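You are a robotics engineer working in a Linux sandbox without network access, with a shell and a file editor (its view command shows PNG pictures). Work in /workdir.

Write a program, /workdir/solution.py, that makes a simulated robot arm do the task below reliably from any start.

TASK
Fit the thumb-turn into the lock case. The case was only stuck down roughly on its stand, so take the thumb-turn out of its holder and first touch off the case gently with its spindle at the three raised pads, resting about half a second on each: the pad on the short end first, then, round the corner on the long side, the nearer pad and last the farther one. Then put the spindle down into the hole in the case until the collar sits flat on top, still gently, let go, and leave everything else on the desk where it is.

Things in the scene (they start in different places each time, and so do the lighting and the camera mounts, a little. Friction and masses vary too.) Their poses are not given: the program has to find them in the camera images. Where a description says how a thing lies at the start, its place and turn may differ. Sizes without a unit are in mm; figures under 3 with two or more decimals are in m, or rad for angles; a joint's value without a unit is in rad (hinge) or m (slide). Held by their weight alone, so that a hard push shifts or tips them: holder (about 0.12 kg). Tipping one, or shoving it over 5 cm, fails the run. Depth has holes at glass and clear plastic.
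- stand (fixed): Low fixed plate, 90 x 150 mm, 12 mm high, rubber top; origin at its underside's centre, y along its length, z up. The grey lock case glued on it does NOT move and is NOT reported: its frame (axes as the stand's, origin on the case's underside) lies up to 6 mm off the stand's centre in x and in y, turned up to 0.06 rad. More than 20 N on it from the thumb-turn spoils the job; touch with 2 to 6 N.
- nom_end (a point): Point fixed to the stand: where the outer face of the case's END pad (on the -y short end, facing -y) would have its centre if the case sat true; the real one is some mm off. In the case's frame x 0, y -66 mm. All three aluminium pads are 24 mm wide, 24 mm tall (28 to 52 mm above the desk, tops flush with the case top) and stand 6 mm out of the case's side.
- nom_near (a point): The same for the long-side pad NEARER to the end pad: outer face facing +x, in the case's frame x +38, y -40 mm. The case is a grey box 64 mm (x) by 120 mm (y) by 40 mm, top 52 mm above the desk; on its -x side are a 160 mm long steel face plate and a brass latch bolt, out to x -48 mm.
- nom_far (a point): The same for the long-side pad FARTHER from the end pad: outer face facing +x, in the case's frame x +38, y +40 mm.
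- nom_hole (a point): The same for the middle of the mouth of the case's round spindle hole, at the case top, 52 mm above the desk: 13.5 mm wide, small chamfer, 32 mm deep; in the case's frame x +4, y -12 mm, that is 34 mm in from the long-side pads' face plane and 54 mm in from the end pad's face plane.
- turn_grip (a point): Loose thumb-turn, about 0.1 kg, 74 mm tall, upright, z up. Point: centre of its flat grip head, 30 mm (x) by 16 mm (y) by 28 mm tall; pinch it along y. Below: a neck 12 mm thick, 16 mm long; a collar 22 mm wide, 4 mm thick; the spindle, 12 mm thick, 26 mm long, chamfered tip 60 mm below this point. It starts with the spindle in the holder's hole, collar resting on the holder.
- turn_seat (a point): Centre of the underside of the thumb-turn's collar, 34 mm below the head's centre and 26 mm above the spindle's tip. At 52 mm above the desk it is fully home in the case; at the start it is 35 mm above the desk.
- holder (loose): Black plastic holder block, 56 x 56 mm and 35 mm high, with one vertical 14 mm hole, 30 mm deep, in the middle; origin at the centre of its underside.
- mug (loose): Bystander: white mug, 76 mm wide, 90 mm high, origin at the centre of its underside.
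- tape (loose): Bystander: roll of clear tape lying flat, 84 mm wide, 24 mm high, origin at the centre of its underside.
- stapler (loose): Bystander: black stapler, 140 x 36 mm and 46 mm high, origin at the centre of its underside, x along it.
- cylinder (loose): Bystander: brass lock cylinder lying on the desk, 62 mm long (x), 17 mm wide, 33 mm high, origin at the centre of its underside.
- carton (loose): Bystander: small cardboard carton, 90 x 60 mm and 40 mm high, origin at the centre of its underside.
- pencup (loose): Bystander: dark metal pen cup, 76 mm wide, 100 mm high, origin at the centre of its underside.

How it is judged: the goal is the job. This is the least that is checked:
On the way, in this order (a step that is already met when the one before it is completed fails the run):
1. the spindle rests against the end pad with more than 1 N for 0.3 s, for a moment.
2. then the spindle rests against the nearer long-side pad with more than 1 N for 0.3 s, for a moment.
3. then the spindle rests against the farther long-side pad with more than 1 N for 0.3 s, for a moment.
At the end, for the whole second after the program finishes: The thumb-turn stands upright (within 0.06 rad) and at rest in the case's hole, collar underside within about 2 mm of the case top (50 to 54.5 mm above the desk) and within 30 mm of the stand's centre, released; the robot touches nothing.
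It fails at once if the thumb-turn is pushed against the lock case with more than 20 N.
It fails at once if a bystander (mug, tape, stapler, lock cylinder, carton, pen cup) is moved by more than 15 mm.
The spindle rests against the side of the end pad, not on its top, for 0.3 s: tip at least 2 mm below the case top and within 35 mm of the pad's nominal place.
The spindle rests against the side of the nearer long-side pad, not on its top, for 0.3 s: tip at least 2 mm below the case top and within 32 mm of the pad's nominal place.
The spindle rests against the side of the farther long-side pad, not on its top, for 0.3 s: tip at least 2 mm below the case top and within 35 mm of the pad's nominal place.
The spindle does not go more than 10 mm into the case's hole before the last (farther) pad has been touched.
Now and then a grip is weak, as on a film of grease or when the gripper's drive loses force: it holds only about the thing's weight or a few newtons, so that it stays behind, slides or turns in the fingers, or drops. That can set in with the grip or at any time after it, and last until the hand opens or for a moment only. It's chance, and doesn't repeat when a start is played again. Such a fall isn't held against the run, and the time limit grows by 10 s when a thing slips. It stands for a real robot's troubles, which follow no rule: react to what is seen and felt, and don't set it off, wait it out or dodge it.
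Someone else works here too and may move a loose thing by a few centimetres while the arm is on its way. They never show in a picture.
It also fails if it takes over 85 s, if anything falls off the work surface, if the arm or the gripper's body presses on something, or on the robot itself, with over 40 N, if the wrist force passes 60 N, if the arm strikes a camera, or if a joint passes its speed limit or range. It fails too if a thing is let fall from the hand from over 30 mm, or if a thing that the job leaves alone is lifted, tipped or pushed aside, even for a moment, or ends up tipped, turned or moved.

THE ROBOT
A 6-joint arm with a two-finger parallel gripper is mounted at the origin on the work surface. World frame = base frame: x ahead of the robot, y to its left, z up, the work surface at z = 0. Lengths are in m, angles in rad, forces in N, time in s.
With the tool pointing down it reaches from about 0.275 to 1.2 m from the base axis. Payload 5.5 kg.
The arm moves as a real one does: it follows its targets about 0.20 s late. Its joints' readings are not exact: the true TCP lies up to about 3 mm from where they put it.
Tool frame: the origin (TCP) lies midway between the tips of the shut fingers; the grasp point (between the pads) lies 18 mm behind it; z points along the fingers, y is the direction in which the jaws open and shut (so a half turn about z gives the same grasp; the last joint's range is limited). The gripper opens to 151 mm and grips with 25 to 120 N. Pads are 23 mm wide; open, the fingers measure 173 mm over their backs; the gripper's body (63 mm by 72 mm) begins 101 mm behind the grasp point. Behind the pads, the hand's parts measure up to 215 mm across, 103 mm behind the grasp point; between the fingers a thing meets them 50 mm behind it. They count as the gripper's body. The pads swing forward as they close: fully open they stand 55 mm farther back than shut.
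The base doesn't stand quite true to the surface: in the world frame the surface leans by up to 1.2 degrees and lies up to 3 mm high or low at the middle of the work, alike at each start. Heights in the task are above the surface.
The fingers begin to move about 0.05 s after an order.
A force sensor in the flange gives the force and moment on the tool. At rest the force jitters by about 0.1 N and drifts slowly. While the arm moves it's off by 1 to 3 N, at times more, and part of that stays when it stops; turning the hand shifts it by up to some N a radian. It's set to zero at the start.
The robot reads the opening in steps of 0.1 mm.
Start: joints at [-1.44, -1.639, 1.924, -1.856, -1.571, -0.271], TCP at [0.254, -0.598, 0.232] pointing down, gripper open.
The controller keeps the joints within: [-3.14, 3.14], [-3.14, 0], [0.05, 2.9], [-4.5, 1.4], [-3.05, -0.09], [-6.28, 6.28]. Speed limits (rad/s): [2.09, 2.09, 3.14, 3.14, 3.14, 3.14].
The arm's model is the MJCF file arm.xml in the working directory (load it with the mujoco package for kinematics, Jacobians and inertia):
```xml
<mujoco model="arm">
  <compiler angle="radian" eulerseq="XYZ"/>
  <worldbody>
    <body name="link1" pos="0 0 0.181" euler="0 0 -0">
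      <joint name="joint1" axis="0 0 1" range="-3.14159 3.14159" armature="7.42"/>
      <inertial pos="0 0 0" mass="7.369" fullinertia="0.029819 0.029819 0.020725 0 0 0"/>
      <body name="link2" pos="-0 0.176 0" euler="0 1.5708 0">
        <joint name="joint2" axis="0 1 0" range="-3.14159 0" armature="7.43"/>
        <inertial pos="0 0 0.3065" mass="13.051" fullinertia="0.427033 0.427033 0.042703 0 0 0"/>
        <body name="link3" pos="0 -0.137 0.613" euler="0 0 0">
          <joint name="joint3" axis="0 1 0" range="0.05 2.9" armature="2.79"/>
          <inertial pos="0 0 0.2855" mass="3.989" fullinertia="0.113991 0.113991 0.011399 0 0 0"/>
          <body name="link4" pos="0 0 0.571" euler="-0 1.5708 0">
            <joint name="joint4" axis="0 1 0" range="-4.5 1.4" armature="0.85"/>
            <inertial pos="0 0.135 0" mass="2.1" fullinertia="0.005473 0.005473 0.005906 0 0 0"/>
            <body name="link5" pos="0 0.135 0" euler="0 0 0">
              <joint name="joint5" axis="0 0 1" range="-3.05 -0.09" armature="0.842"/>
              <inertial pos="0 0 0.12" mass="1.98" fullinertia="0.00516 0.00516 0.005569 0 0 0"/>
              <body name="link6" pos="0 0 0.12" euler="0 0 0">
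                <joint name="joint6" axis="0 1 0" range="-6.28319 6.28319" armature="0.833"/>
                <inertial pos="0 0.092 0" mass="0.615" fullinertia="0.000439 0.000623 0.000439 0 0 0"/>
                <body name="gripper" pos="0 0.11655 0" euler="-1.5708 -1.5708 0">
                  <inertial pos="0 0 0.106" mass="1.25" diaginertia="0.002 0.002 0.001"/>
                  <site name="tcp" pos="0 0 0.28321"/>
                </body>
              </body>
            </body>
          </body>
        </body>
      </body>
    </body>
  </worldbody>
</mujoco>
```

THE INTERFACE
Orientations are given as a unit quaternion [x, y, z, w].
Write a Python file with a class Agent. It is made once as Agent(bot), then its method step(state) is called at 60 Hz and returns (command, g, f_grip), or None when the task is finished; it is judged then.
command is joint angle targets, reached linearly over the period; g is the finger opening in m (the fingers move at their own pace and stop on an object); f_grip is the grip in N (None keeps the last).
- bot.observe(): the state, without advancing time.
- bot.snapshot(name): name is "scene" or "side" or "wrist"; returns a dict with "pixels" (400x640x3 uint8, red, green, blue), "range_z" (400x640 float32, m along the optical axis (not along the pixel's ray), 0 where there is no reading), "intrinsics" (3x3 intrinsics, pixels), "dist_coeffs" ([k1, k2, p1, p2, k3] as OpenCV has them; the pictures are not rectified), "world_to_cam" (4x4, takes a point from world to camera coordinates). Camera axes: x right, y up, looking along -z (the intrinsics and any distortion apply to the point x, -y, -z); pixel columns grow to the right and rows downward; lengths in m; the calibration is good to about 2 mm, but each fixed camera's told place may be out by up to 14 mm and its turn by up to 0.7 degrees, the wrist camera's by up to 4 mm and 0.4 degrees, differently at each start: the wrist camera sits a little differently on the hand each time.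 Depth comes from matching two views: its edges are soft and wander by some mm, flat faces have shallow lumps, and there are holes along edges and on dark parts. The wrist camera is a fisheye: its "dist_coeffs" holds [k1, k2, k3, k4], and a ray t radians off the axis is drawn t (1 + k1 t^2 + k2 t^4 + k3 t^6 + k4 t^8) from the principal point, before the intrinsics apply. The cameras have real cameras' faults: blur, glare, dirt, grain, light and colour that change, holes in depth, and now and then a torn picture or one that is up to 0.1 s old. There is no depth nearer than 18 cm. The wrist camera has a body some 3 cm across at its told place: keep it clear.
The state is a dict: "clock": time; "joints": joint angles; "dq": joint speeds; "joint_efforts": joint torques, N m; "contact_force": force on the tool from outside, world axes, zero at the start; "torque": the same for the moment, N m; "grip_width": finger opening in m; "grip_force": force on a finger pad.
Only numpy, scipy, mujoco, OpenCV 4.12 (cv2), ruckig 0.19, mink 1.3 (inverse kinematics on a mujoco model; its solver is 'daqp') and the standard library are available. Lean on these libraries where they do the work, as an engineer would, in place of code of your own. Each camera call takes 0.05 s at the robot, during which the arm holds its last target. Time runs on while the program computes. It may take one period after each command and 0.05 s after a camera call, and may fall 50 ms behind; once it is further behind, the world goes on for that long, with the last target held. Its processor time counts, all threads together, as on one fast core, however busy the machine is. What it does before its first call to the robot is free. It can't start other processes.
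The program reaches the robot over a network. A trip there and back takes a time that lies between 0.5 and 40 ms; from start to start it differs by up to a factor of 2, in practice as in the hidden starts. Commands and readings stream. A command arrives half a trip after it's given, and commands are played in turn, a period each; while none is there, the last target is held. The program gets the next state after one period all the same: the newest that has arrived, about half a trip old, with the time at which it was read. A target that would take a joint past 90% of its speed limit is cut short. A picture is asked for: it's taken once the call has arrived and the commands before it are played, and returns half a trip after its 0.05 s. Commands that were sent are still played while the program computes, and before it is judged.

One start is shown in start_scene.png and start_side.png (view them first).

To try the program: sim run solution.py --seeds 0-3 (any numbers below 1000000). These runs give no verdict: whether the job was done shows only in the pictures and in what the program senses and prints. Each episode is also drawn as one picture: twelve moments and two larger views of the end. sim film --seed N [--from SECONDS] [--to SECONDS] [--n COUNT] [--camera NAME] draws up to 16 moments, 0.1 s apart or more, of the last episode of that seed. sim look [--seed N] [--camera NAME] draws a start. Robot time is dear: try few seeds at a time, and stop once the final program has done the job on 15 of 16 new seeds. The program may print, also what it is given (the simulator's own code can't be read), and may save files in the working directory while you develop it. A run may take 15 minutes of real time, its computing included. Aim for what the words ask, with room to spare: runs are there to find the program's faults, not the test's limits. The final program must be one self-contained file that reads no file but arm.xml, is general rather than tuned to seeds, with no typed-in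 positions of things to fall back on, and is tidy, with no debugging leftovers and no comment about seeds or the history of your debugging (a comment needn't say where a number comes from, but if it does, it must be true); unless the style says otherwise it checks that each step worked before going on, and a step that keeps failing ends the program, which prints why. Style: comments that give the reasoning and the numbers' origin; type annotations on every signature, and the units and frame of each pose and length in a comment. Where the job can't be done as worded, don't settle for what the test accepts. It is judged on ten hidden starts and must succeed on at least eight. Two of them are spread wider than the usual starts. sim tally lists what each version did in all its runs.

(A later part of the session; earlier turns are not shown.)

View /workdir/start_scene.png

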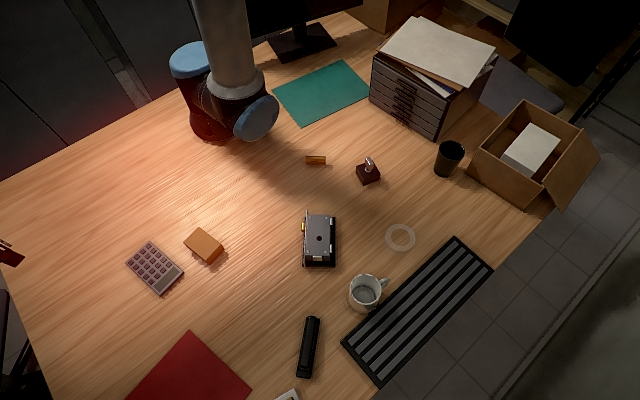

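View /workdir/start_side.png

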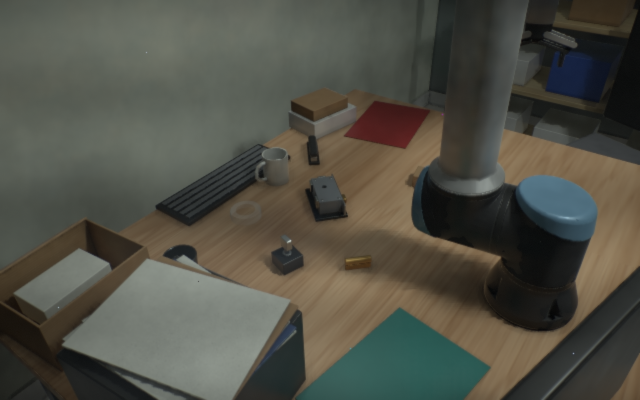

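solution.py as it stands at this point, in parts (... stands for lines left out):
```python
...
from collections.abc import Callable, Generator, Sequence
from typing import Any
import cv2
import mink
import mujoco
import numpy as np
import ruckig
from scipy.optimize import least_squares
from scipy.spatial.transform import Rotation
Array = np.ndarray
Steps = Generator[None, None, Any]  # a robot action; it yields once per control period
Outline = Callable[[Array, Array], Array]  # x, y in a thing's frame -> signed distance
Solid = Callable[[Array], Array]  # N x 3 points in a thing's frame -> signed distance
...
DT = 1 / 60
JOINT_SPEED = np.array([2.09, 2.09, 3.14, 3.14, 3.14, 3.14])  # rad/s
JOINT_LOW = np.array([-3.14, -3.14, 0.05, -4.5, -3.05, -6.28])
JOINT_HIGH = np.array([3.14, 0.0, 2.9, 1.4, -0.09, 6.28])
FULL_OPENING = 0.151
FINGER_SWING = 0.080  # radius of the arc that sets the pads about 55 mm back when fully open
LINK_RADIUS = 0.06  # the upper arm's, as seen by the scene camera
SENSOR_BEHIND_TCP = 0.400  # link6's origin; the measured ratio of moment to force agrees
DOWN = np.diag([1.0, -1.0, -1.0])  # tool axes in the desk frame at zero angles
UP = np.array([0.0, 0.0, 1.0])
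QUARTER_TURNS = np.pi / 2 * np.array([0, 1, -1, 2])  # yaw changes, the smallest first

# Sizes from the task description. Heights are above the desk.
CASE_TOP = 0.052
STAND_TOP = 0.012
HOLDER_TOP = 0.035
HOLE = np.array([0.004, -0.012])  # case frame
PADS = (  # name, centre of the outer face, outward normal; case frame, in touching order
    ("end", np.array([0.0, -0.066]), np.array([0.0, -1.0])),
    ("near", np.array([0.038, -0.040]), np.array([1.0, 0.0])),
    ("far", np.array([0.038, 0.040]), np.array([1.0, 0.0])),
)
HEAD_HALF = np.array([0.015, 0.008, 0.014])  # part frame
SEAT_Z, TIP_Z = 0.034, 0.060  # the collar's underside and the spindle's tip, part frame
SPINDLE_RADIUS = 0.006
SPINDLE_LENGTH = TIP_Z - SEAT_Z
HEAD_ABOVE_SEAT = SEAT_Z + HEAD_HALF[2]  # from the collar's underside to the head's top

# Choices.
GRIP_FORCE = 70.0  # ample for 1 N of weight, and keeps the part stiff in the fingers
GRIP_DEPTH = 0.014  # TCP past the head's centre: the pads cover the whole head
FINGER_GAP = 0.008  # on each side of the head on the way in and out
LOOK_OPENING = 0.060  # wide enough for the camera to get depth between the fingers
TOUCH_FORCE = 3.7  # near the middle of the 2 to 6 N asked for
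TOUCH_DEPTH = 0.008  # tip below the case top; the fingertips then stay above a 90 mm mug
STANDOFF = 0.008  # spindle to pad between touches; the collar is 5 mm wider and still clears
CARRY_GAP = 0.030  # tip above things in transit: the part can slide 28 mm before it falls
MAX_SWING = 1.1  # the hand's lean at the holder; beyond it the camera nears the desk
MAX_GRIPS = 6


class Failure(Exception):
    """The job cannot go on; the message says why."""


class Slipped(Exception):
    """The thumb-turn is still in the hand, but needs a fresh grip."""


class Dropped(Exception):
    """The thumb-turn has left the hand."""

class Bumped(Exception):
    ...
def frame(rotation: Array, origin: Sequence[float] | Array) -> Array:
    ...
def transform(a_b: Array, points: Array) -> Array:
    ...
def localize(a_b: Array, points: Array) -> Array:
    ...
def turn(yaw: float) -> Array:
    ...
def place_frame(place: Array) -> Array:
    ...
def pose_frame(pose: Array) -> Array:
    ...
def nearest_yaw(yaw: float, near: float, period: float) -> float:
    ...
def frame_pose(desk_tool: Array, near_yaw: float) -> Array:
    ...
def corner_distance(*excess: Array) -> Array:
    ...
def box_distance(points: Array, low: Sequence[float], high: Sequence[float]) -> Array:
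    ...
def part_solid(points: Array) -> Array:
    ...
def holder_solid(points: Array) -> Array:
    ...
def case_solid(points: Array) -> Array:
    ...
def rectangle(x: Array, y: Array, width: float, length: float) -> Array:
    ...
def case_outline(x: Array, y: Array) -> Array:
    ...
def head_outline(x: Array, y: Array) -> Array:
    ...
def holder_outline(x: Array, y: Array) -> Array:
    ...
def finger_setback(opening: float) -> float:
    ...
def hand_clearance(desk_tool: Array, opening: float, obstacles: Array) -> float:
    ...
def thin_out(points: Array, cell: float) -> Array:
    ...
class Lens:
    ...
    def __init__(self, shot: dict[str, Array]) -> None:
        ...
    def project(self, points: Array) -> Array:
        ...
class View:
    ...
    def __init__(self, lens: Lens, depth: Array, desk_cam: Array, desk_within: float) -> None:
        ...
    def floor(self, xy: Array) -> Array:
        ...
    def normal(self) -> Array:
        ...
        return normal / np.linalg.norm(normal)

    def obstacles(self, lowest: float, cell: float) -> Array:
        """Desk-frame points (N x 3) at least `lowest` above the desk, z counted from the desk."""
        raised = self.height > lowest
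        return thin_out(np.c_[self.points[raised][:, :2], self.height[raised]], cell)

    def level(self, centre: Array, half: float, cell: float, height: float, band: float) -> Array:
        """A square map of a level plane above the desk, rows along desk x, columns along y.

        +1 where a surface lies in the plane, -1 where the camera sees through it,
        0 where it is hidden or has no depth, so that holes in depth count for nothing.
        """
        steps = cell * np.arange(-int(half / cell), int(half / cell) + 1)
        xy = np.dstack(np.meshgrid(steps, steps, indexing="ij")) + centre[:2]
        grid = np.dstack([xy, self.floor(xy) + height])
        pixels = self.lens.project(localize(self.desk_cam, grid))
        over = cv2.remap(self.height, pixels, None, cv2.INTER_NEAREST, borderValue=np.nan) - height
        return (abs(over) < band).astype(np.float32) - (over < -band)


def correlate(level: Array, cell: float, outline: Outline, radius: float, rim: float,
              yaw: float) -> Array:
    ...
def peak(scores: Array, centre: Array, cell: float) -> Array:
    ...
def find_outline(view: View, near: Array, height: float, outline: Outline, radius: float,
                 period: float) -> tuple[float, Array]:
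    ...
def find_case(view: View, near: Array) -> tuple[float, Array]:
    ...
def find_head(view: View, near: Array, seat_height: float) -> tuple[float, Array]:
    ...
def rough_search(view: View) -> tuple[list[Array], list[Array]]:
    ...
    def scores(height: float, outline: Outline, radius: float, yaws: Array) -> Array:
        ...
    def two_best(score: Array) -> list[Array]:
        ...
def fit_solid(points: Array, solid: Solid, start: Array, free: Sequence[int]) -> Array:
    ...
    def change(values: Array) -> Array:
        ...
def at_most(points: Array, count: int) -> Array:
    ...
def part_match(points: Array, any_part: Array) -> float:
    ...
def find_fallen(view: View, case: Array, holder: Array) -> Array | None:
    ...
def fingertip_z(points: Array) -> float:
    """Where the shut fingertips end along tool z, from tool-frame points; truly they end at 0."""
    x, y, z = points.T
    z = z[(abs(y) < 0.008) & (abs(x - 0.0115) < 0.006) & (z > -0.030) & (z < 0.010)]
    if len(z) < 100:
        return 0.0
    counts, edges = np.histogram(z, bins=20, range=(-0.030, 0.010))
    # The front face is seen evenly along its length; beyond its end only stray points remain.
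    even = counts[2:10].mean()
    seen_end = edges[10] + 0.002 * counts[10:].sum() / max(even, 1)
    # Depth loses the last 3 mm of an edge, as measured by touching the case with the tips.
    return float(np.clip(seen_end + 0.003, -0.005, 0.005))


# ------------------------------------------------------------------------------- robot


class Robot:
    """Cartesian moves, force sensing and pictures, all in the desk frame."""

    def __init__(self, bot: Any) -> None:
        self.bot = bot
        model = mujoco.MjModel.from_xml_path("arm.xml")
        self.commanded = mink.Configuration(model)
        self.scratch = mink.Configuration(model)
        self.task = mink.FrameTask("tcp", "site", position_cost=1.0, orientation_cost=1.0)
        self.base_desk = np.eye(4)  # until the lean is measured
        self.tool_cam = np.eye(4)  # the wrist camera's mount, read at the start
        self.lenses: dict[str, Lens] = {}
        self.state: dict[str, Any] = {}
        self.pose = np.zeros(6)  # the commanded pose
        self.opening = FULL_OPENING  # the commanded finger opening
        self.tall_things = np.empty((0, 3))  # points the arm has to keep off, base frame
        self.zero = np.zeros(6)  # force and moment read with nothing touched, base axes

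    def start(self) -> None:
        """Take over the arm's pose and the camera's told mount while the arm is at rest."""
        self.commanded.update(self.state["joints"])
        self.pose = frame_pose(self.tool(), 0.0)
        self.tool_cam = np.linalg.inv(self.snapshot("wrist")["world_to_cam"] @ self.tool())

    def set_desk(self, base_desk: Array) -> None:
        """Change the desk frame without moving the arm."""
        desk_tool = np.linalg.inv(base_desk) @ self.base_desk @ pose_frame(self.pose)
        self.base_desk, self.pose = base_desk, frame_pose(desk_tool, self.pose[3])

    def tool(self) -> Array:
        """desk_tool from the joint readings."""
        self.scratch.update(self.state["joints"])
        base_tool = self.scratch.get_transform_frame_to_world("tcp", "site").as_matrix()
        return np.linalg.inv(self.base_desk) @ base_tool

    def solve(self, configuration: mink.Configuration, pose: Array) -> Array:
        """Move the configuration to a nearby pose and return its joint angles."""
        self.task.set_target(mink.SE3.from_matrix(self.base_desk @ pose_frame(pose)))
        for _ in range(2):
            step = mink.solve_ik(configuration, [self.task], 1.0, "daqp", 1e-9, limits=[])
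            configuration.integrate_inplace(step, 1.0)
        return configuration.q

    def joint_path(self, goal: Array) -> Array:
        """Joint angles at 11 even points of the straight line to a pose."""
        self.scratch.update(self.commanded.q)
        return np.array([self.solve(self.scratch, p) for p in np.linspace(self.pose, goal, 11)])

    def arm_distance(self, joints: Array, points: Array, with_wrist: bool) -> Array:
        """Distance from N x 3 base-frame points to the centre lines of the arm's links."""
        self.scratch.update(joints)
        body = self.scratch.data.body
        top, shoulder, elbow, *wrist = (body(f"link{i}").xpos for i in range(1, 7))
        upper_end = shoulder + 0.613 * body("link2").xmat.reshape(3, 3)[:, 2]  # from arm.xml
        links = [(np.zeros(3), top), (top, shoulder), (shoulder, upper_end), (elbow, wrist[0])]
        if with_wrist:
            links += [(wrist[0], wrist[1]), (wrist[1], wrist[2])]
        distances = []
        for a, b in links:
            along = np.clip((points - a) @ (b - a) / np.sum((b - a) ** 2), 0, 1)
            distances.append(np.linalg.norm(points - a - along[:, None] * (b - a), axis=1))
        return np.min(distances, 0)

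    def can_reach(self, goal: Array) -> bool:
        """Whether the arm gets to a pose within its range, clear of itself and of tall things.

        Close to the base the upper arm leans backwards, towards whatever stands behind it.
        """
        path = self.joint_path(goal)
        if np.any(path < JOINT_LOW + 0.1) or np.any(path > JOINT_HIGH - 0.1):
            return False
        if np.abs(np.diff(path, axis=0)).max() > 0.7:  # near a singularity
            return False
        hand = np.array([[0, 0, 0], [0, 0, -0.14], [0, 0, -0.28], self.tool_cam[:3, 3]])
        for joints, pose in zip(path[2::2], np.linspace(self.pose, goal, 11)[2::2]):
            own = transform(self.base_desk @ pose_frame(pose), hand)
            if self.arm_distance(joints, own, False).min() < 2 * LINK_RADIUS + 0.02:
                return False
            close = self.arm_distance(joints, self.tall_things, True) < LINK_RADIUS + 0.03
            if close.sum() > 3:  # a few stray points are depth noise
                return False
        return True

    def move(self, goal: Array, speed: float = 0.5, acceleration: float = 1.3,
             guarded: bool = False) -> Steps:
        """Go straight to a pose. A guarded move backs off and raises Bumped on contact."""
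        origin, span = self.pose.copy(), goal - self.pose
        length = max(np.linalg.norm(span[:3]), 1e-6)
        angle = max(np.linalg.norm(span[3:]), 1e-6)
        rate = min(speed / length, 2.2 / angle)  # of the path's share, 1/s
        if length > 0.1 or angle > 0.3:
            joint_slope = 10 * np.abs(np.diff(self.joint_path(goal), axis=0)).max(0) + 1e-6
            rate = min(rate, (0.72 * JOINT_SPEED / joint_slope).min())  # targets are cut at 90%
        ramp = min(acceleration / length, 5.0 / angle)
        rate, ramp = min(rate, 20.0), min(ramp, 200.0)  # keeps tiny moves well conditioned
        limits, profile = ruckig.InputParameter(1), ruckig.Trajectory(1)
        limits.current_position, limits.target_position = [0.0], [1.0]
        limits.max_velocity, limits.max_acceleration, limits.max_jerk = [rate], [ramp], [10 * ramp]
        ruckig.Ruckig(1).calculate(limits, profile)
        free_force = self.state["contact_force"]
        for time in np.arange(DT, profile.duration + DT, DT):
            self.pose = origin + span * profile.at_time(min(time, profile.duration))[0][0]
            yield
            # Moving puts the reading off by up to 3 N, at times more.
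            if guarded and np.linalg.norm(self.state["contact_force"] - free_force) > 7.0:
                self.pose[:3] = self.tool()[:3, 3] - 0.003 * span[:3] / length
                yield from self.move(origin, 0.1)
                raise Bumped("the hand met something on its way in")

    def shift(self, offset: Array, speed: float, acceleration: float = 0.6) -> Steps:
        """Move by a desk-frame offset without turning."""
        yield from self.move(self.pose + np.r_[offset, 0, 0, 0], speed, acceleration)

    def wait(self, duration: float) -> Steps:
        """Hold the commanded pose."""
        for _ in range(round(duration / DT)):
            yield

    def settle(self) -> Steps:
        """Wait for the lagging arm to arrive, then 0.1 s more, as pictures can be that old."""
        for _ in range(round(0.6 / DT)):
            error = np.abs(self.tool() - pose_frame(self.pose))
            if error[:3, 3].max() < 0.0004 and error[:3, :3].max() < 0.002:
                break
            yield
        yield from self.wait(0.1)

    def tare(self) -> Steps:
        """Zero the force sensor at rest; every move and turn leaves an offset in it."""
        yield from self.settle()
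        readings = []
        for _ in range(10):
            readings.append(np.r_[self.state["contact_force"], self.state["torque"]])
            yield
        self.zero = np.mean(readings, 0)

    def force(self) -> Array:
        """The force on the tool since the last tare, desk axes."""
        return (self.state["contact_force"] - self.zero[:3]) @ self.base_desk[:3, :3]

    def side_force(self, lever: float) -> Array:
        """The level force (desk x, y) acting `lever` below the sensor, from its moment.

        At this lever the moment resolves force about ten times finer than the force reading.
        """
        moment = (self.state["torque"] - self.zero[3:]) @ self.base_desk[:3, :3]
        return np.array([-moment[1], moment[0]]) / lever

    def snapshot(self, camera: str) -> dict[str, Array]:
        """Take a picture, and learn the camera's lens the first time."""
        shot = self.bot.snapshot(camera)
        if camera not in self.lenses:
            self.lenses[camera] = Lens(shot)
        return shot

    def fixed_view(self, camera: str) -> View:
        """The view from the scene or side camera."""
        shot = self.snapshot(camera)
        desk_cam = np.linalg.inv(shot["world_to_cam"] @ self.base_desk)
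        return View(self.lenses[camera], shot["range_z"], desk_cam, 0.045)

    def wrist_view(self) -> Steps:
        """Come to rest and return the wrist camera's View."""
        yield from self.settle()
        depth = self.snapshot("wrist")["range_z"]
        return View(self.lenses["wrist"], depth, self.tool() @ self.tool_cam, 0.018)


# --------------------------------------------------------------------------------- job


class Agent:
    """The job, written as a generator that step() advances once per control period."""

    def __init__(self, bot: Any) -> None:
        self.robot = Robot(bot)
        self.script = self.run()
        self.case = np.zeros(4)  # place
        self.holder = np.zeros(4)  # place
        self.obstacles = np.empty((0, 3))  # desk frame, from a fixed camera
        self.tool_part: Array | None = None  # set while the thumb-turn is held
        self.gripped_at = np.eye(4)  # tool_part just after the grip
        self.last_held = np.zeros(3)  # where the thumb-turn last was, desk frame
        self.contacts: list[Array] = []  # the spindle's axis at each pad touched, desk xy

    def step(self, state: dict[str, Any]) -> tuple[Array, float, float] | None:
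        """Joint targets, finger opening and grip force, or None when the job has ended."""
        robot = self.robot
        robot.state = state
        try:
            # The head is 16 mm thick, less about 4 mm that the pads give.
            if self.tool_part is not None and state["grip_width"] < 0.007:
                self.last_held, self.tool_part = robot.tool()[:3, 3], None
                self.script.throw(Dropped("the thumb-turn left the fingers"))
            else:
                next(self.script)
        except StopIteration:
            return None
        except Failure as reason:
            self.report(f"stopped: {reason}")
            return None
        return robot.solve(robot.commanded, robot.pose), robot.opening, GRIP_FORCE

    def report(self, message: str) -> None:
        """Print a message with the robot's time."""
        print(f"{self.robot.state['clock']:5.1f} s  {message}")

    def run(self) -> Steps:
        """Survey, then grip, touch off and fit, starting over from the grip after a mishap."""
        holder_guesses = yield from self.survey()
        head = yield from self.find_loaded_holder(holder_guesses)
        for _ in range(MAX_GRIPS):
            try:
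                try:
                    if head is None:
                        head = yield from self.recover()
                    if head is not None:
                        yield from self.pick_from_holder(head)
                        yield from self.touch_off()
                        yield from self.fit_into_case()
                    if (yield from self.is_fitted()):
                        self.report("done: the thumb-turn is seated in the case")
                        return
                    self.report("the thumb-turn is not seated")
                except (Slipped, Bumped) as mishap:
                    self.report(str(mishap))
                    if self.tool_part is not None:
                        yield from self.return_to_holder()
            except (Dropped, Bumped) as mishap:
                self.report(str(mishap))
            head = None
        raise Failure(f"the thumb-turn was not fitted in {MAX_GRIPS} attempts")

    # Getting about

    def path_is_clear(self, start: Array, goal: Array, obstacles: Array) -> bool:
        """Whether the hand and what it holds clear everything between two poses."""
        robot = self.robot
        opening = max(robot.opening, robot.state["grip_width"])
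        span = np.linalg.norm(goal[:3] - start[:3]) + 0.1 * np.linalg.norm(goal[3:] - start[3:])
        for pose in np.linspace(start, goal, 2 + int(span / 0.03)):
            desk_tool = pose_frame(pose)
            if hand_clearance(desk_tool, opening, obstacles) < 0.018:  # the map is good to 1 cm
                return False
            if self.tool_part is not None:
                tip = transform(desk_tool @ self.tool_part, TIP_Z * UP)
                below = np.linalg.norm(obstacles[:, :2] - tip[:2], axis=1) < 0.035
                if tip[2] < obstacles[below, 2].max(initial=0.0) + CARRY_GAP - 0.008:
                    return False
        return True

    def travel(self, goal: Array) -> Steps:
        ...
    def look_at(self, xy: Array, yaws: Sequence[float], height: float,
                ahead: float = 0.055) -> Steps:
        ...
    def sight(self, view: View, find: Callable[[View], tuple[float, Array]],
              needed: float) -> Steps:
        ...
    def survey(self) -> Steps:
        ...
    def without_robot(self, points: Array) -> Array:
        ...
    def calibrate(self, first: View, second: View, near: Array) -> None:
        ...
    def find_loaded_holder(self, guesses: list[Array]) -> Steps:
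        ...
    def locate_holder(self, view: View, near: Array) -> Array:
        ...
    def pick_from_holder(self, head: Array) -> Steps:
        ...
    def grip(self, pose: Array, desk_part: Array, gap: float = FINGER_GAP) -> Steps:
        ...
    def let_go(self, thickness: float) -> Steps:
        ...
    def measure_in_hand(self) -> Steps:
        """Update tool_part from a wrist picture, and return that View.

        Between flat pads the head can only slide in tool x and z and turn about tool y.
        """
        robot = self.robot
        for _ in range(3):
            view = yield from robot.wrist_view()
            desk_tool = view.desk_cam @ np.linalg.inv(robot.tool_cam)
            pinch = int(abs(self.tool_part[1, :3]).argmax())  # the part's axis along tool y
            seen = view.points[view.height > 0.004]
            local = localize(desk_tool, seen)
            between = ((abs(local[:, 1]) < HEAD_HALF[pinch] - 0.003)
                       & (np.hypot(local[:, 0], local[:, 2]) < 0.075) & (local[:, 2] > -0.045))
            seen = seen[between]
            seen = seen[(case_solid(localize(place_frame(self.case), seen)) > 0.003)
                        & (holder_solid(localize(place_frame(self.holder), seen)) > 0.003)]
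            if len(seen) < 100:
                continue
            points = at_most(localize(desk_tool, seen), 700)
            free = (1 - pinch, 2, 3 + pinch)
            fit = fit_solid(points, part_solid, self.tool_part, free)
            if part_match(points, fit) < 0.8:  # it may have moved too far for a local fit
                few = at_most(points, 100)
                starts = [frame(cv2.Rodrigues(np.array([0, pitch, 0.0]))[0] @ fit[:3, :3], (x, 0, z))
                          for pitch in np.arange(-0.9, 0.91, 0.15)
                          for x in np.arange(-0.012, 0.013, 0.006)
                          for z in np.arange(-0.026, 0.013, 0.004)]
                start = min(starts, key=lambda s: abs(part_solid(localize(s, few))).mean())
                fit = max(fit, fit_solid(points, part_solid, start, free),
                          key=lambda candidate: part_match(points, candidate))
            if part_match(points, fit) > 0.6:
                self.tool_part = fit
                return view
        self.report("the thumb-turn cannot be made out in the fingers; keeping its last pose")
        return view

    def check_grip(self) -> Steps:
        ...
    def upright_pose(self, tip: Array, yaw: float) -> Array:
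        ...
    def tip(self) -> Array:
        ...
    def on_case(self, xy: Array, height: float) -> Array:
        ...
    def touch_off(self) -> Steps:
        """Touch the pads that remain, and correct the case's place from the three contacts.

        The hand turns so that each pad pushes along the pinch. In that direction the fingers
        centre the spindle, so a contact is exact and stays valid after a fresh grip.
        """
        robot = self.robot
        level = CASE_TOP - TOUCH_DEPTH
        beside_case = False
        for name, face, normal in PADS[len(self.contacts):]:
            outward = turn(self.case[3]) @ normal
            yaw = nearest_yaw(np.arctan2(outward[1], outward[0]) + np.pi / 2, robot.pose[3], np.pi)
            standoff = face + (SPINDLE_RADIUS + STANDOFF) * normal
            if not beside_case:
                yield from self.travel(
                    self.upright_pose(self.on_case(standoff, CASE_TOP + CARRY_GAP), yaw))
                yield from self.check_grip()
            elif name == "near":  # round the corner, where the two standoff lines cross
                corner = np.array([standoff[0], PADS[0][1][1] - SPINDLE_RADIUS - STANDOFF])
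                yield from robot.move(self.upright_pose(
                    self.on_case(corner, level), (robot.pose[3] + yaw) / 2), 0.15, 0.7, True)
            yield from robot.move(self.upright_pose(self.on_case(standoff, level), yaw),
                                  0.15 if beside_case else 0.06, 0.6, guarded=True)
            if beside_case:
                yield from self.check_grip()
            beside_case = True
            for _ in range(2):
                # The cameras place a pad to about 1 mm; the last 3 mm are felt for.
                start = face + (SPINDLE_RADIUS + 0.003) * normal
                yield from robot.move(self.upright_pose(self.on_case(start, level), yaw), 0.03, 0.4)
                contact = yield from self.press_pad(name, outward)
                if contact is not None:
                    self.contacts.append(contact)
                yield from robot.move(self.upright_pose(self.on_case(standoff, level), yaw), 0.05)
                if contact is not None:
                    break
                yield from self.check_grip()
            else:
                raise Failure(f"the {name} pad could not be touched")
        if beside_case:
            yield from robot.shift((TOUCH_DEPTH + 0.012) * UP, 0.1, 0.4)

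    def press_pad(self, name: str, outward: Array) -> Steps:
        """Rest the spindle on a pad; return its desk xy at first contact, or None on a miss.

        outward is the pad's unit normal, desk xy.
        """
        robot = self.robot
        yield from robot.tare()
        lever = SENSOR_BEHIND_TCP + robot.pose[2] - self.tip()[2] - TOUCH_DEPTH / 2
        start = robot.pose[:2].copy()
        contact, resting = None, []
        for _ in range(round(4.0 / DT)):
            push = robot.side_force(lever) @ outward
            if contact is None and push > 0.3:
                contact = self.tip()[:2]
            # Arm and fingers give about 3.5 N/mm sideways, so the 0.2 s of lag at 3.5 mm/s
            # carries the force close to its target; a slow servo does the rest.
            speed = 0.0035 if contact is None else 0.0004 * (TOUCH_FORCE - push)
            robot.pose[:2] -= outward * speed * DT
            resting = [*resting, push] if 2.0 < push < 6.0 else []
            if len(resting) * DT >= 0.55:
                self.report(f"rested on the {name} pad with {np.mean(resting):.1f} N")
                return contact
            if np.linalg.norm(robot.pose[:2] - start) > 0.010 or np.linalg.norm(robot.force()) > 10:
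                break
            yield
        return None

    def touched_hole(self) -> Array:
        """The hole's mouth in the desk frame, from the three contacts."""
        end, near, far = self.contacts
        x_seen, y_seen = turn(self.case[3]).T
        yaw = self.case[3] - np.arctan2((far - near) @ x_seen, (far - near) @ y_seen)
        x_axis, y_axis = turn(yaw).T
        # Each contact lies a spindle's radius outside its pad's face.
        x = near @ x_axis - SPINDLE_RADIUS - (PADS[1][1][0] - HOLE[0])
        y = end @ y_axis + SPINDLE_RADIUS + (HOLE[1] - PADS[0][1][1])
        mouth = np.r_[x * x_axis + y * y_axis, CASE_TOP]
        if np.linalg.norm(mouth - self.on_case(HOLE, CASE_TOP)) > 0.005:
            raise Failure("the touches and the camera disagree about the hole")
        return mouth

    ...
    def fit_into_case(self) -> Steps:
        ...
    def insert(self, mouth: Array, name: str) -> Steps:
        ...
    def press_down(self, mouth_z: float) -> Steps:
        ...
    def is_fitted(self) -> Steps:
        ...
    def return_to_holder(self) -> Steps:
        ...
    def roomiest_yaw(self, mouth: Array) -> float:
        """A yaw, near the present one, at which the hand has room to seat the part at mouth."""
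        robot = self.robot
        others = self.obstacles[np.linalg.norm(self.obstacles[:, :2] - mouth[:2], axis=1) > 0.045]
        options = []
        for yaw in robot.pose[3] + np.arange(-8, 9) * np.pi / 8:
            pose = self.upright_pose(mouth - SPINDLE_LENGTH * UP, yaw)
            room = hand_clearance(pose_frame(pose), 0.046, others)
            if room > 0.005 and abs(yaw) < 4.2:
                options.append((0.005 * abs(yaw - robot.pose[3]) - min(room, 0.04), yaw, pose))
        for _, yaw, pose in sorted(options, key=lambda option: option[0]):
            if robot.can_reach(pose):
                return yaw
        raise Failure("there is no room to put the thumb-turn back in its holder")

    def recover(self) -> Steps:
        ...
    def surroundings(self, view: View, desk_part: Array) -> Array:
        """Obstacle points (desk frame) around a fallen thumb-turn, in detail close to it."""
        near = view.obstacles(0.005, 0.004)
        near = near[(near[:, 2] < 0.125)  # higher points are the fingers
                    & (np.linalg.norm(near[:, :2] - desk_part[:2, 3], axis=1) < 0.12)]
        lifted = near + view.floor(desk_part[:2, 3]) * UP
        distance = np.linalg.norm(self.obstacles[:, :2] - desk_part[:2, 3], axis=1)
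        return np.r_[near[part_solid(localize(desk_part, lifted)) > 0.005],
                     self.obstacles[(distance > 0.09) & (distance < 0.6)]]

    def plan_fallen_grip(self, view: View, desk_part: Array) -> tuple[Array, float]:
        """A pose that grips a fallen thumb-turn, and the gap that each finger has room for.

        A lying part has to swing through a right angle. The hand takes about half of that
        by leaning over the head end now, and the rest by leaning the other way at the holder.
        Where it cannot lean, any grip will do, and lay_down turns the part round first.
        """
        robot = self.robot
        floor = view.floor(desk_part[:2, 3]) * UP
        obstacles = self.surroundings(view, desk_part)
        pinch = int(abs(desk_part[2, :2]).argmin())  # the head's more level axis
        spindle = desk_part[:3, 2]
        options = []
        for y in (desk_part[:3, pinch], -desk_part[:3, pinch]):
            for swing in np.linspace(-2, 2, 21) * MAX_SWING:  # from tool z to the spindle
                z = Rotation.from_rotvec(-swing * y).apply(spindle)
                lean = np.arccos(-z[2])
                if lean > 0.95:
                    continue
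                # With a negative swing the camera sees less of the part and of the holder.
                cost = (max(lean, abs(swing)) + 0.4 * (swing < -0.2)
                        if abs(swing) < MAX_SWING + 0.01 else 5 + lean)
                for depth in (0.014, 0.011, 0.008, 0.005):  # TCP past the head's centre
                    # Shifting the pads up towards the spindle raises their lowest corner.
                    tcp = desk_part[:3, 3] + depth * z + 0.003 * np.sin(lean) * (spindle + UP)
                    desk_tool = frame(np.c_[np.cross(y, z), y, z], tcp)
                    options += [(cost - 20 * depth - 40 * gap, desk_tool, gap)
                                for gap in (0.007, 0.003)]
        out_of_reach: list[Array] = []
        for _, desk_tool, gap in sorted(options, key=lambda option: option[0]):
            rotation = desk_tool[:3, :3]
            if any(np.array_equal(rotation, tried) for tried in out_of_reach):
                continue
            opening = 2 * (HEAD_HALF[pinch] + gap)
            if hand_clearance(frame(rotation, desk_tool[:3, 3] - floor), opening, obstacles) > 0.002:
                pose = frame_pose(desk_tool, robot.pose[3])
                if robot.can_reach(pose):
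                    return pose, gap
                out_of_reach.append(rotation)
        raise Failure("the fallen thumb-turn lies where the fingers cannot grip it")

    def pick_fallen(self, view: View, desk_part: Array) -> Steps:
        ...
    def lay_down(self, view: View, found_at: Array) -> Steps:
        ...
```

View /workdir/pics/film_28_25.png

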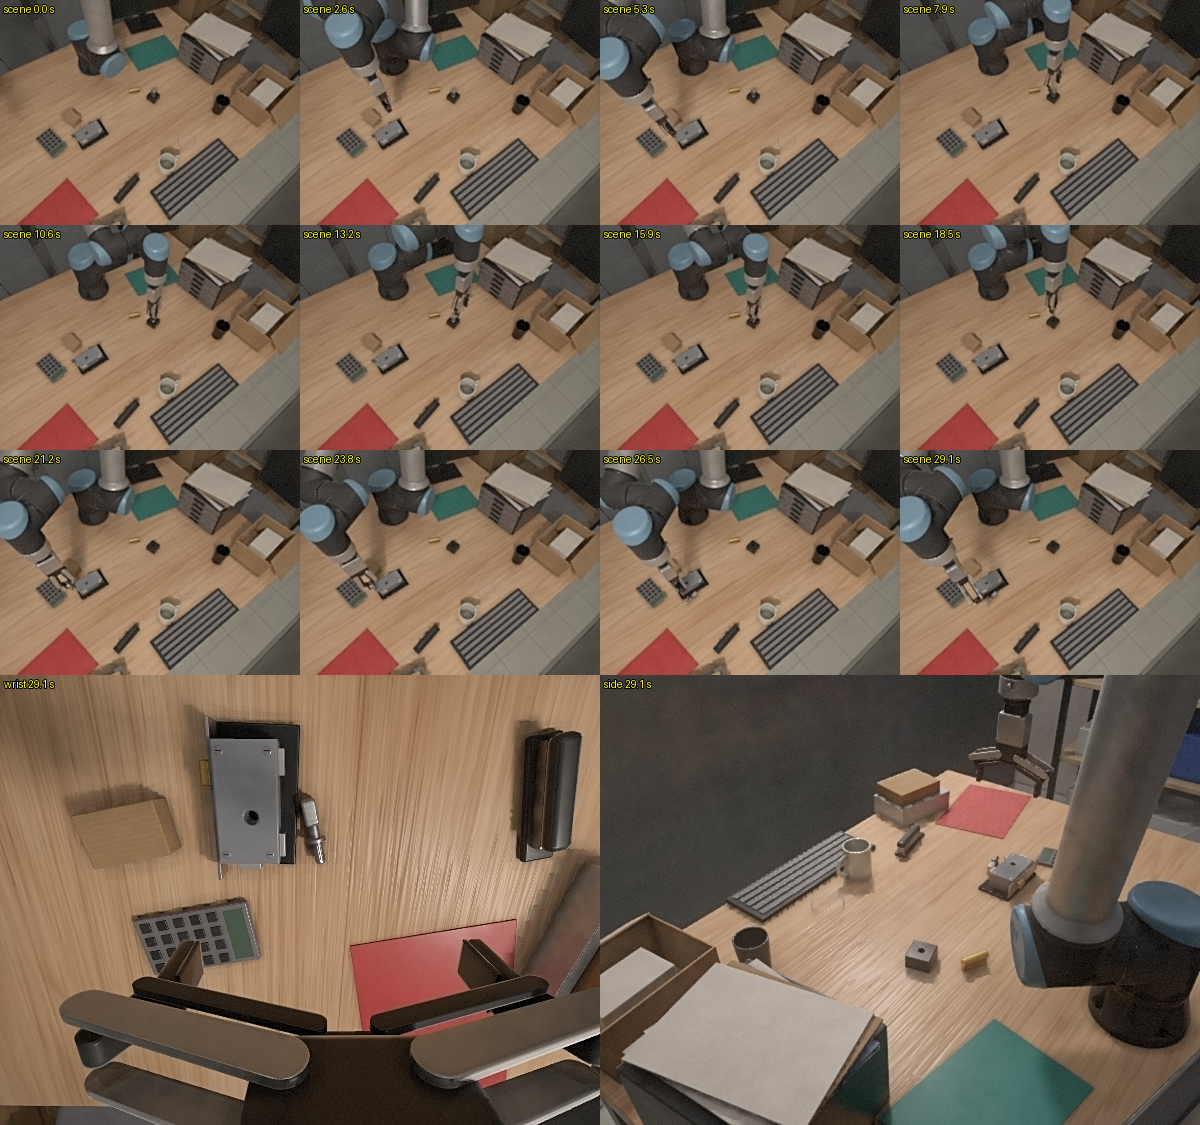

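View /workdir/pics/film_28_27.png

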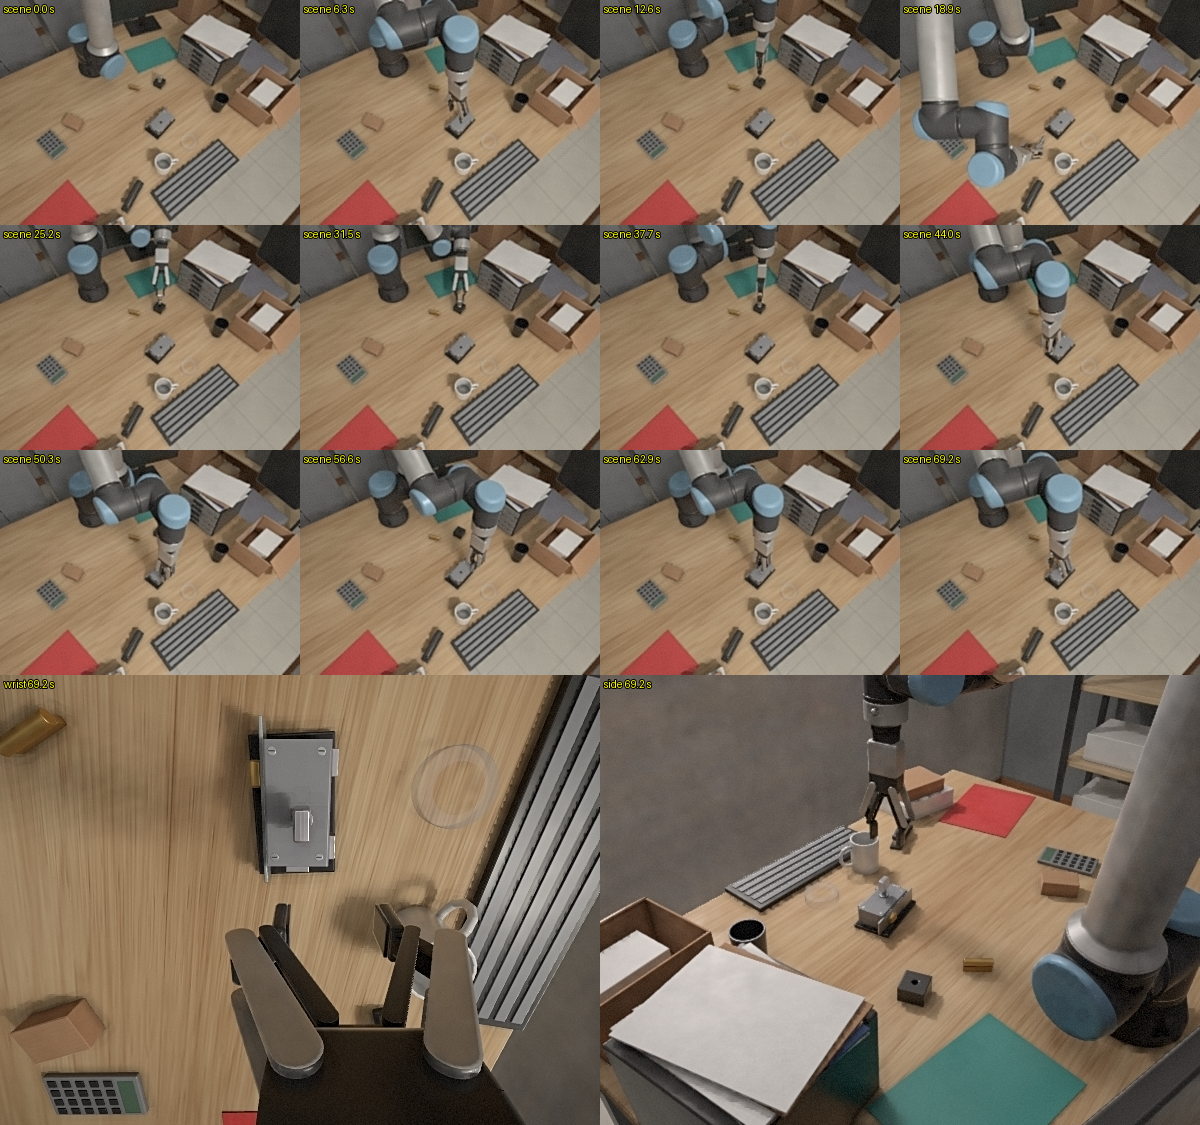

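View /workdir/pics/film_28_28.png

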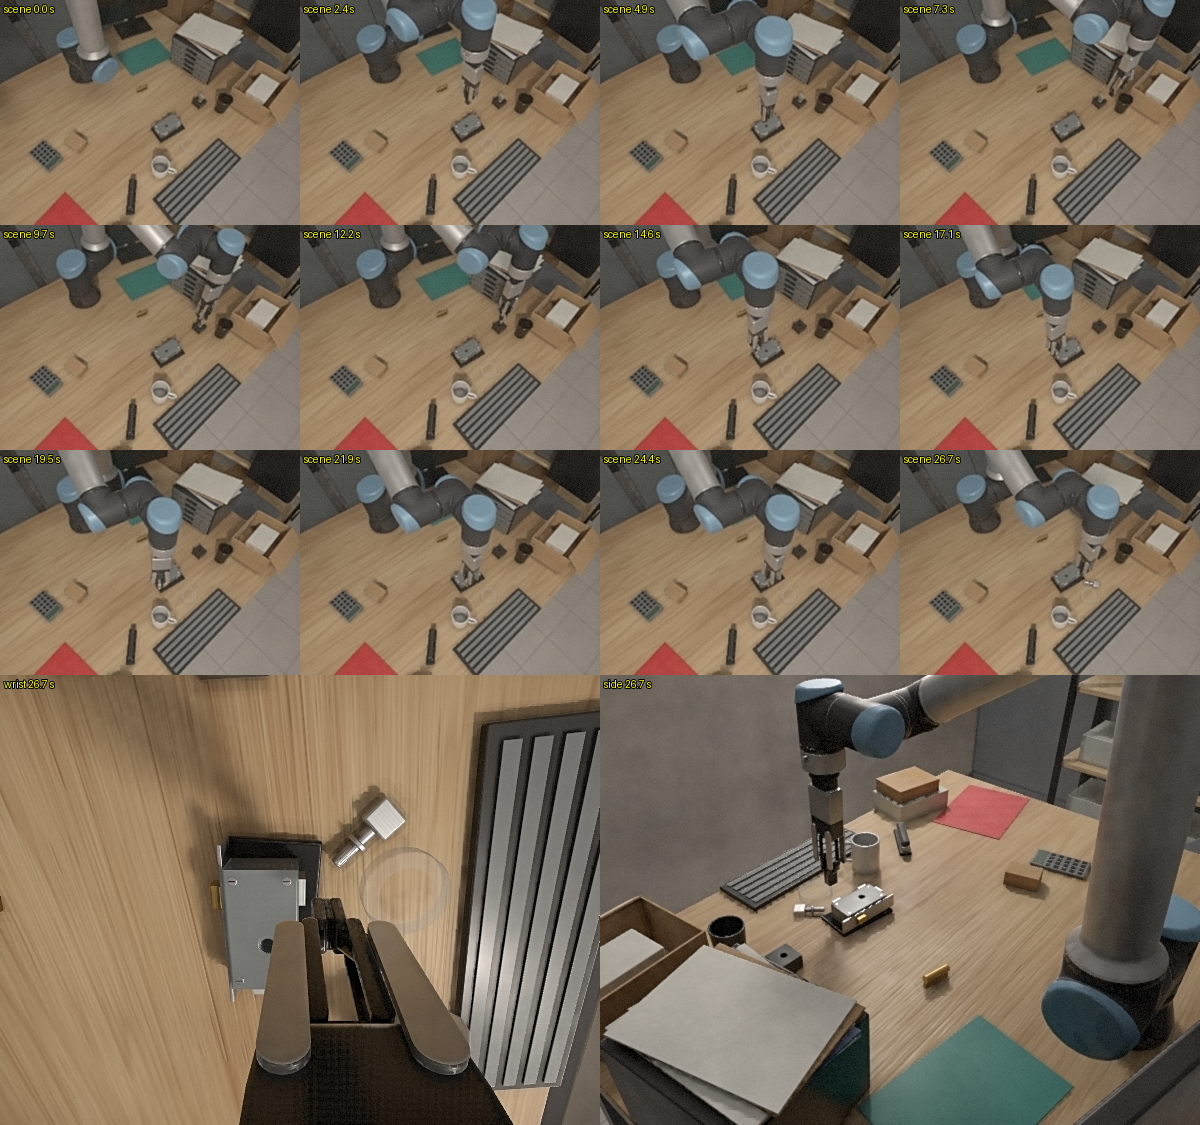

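```bash
cd /workdir; cat > dev/ed.py <<'E'
s=open('solution.py').read()
def rep(a,b):
    global s
    assert s.count(a)==1,a
    s=s.replace(a,b)
def between(a,b,new):
    global s
    i=s.index(a);j=s.index(b,i) if b else len(s)
    s=s[:i]+new+s[j:]
def save(): open('solution.py','w').write(s)
E
cat dev/ed.py - > /tmp/e.py <<'E'
between("        for _ in range(MAX_GRIPS):","    # Getting about",'''        for _ in range(MAX_ATTEMPTS):
            try:
                if self.tool_part is not None:
                    yield from self.return_to_holder()
                if head is None:
                    head = yield from self.recover()
                if head is not None:
                    yield from self.pick_from_holder(head)
                    yield from self.touch_off()
                    yield from self.fit_into_case()
                if (yield from self.is_fitted()):
                    self.report("done: the thumb-turn is seated in the case")
                    return
                self.report("the thumb-turn is not seated")
            except Mishap as mishap:
                self.report(str(mishap))
            head = None
        raise Failure(f"the thumb-turn was not fitted in {MAX_ATTEMPTS} attempts")

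''')
rep("MAX_GRIPS = 6","MAX_ATTEMPTS = 6")
between("class Slipped(","# ------",'''class Mishap(Exception):
    """A slip, drop or bump, after which the thumb-turn gets a fresh grip from its holder."""


''')
for n in("Slipped","Dropped","Bumped"): s=s.replace(n,"Mishap")
rep("LOOK_OPENING = 0.060","LOOK_OPENING = 0.048")
rep("""                below = np.linalg.norm(obstacles[:, :2] - tip[:2], axis=1) < 0.035
""","""                # Wide enough to allow for a thing moved a few centimetres since it was mapped.
                below = np.linalg.norm(obstacles[:, :2] - tip[:2], axis=1) < 0.065
""")
rep("""            if part_match(points, fit) > 0.6:
""","""            on_pads = abs(fit[0, 3]) < 0.025 and -0.040 < fit[2, 3] < 0.020
            if on_pads and part_match(points, fit) > 0.6:
""")
rep("""raise Failure(f"the {name} pad could not be touched")""","""raise Mishap(f"the {name} pad could not be touched")""")
rep("""            if contact is None and push > 0.3:
                contact = self.tip()[:2]
""","""            if push < 0.3:
                contact = None
            elif contact is None:
                contact = self.tip()[:2]
""")
rep("""            if len(resting) * DT >= 0.55:
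""","""            if len(resting) * DT >= 0.55:
""")
rep("""        if np.linalg.norm(mouth - self.on_case(HOLE, CASE_TOP)) > 0.005:
            raise Failure(""","""        if np.linalg.norm(mouth - self.on_case(HOLE, CASE_TOP)) > 0.004:
            self.contacts = []
            raise Mishap(""")
rep("""    def level(self,""",'''    def clear_things(self, height: float) -> Array:
        """Desk-frame points (N x 3) at `height` for the wide holes in depth that clear things leave.

        Shadows along edges are narrower, and the hand's own hole reaches the picture's bottom.
        """
        holes = cv2.morphologyEx(np.isnan(self.depth).astype(np.uint8), cv2.MORPH_OPEN,
                                 cv2.getStructuringElement(cv2.MORPH_ELLIPSE, (13, 13)))
        labels = cv2.connectedComponents(holes)[1]
        rays = self.lens.rays[(labels > 0) & ~np.isin(labels, labels[-1])] @ self.desk_cam[:3, :3].T
        eye = self.desk_cam[:3, 3]
        return thin_out(eye + rays * (height - eye[2]) / rays[:, 2:], 0.004)

    def level(self,''')
rep("HOLDER_TOP = 0.035\n","HOLDER_TOP = 0.035\nTAPE_TOP = 0.024\n")
rep("""        near = view.obstacles(0.005, 0.004)
""","""        near = np.r_[view.obstacles(0.005, 0.004), view.clear_things(TAPE_TOP)]
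""")
between("        options = []\n        for y in (desk_part","        out_of_reach:",'''        face = np.zeros((14 * 14, 3))  # a grid over the head's pinched section, part frame
        grid = np.dstack(np.meshgrid(*2 * [np.linspace(-0.93, 0.93, 14)])).reshape(-1, 2)
        face[:, [1 - pinch, 2]] = grid * HEAD_HALF[[1 - pinch, 2]]
        face = transform(desk_part, face)
        options = []
        for y in (desk_part[:3, pinch], -desk_part[:3, pinch]):
            for swing in np.linspace(-2, 2, 21) * MAX_SWING:  # from tool z to the spindle
                z = Rotation.from_rotvec(-swing * y).apply(spindle)
                lean = np.arccos(-z[2])
                if lean > 0.95:
                    continue
                # With a negative swing the camera sees less of the part and of the holder.
                cost = (max(lean, abs(swing)) + 0.4 * (swing < -0.2)
                        if abs(swing) < MAX_SWING + 0.01 else 5 + lean)
                for rise in np.arange(-0.010, 0.011, 0.002):  # of the TCP over the head's centre
                    tcp = desk_part[:3, 3] + 0.010 * np.sin(lean) * spindle + rise * UP
                    desk_tool = frame(np.c_[np.cross(y, z), y, z], tcp)
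                    on_face = localize(desk_tool, face)
                    covered = np.mean((abs(on_face[:, 0]) < 0.0115) & (on_face[:, 2] < -0.001))
                    if covered > 0.25:
                        options += [(cost - covered - 40 * gap, desk_tool, gap)
                                    for gap in (0.007, 0.003)]
''')
rep("""        obstacles = self.surroundings(view, desk_part)
        pinch""","""        obstacles = self.surroundings(view, desk_part)
        close = obstacles[np.linalg.norm(obstacles - desk_part[:3, 3], axis=1) < 0.06]
        pinch""")
rep("""            if hand_clearance(frame(rotation, desk_tool[:3, 3] - floor), opening, obstacles) > 0.002:
""","""            level_tool = frame(rotation, desk_tool[:3, 3] - floor)
            # Most options fail on what is close by, which is quicker to check.
            if all(hand_clearance(level_tool, opening, things) > 0.002
                   for things in (close, obstacles)):
""")
save()
E
python /tmp/e.py
cat > dev/t_fall.py <<'E'
import sys,glob,pickle,time;sys.path.insert(0,'.')
from solution import *
np.set_printoptions(precision=3,suppress=True)
for f in sys.argv[1:]:
    D=pickle.load(open(f,'rb'));a=D['shots'][-1];A=Agent(None);R=A.robot
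    q=np.array([-1.44,-1.639,1.924,-1.856,-1.571,-.271]);R.state={'joints':q};R.commanded.update(q);R.pose=frame_pose(R.tool(),0)
    g=frame_pose(a['tool'],0);R.commanded.update(R.joint_path(g)[-1]);R.pose=g;R.tool_cam=a['tool_cam'];A.obstacles=D['obst']
    v=View(Lens(a),a['range_z'],a['tool']@a['tool_cam'],.018);t=time.time();P=find_fallen(v,a['case'],a['holder']);print(P,time.time()-t,len(v.clear_things(.024)))
    t=time.time()
    try: print(A.plan_fallen_grip(v,P))
    except Failure as e: print(e)
    print(time.time()-t)
E
python dev/t_fall.py data/r_1799214125.578.pkl data/r_1799213869.628.pkl
```

```text
[[-0.026 -0.967  0.255  0.482]
 [-0.011 -0.255 -0.967 -0.255]
 [ 1.    -0.028 -0.004  0.014]
 [ 0.     0.     0.     1.   ]] 0.17665886878967285 136
(array([ 0.483, -0.256,  0.014, -1.314, -0.027,  0.028]), 0.007)
0.03995513916015625
[[ 0.142  0.063  0.988  0.453]
 [-0.99   0.022  0.141 -0.08 ]
 [-0.013 -0.998  0.065  0.009]
 [ 0.     0.     0.     1.   ]] 0.10672378540039062 39
(array([ 0.453, -0.079,  0.005, -3.   ,  0.096, -0.013]), 0.003)
0.03683757781982422
```

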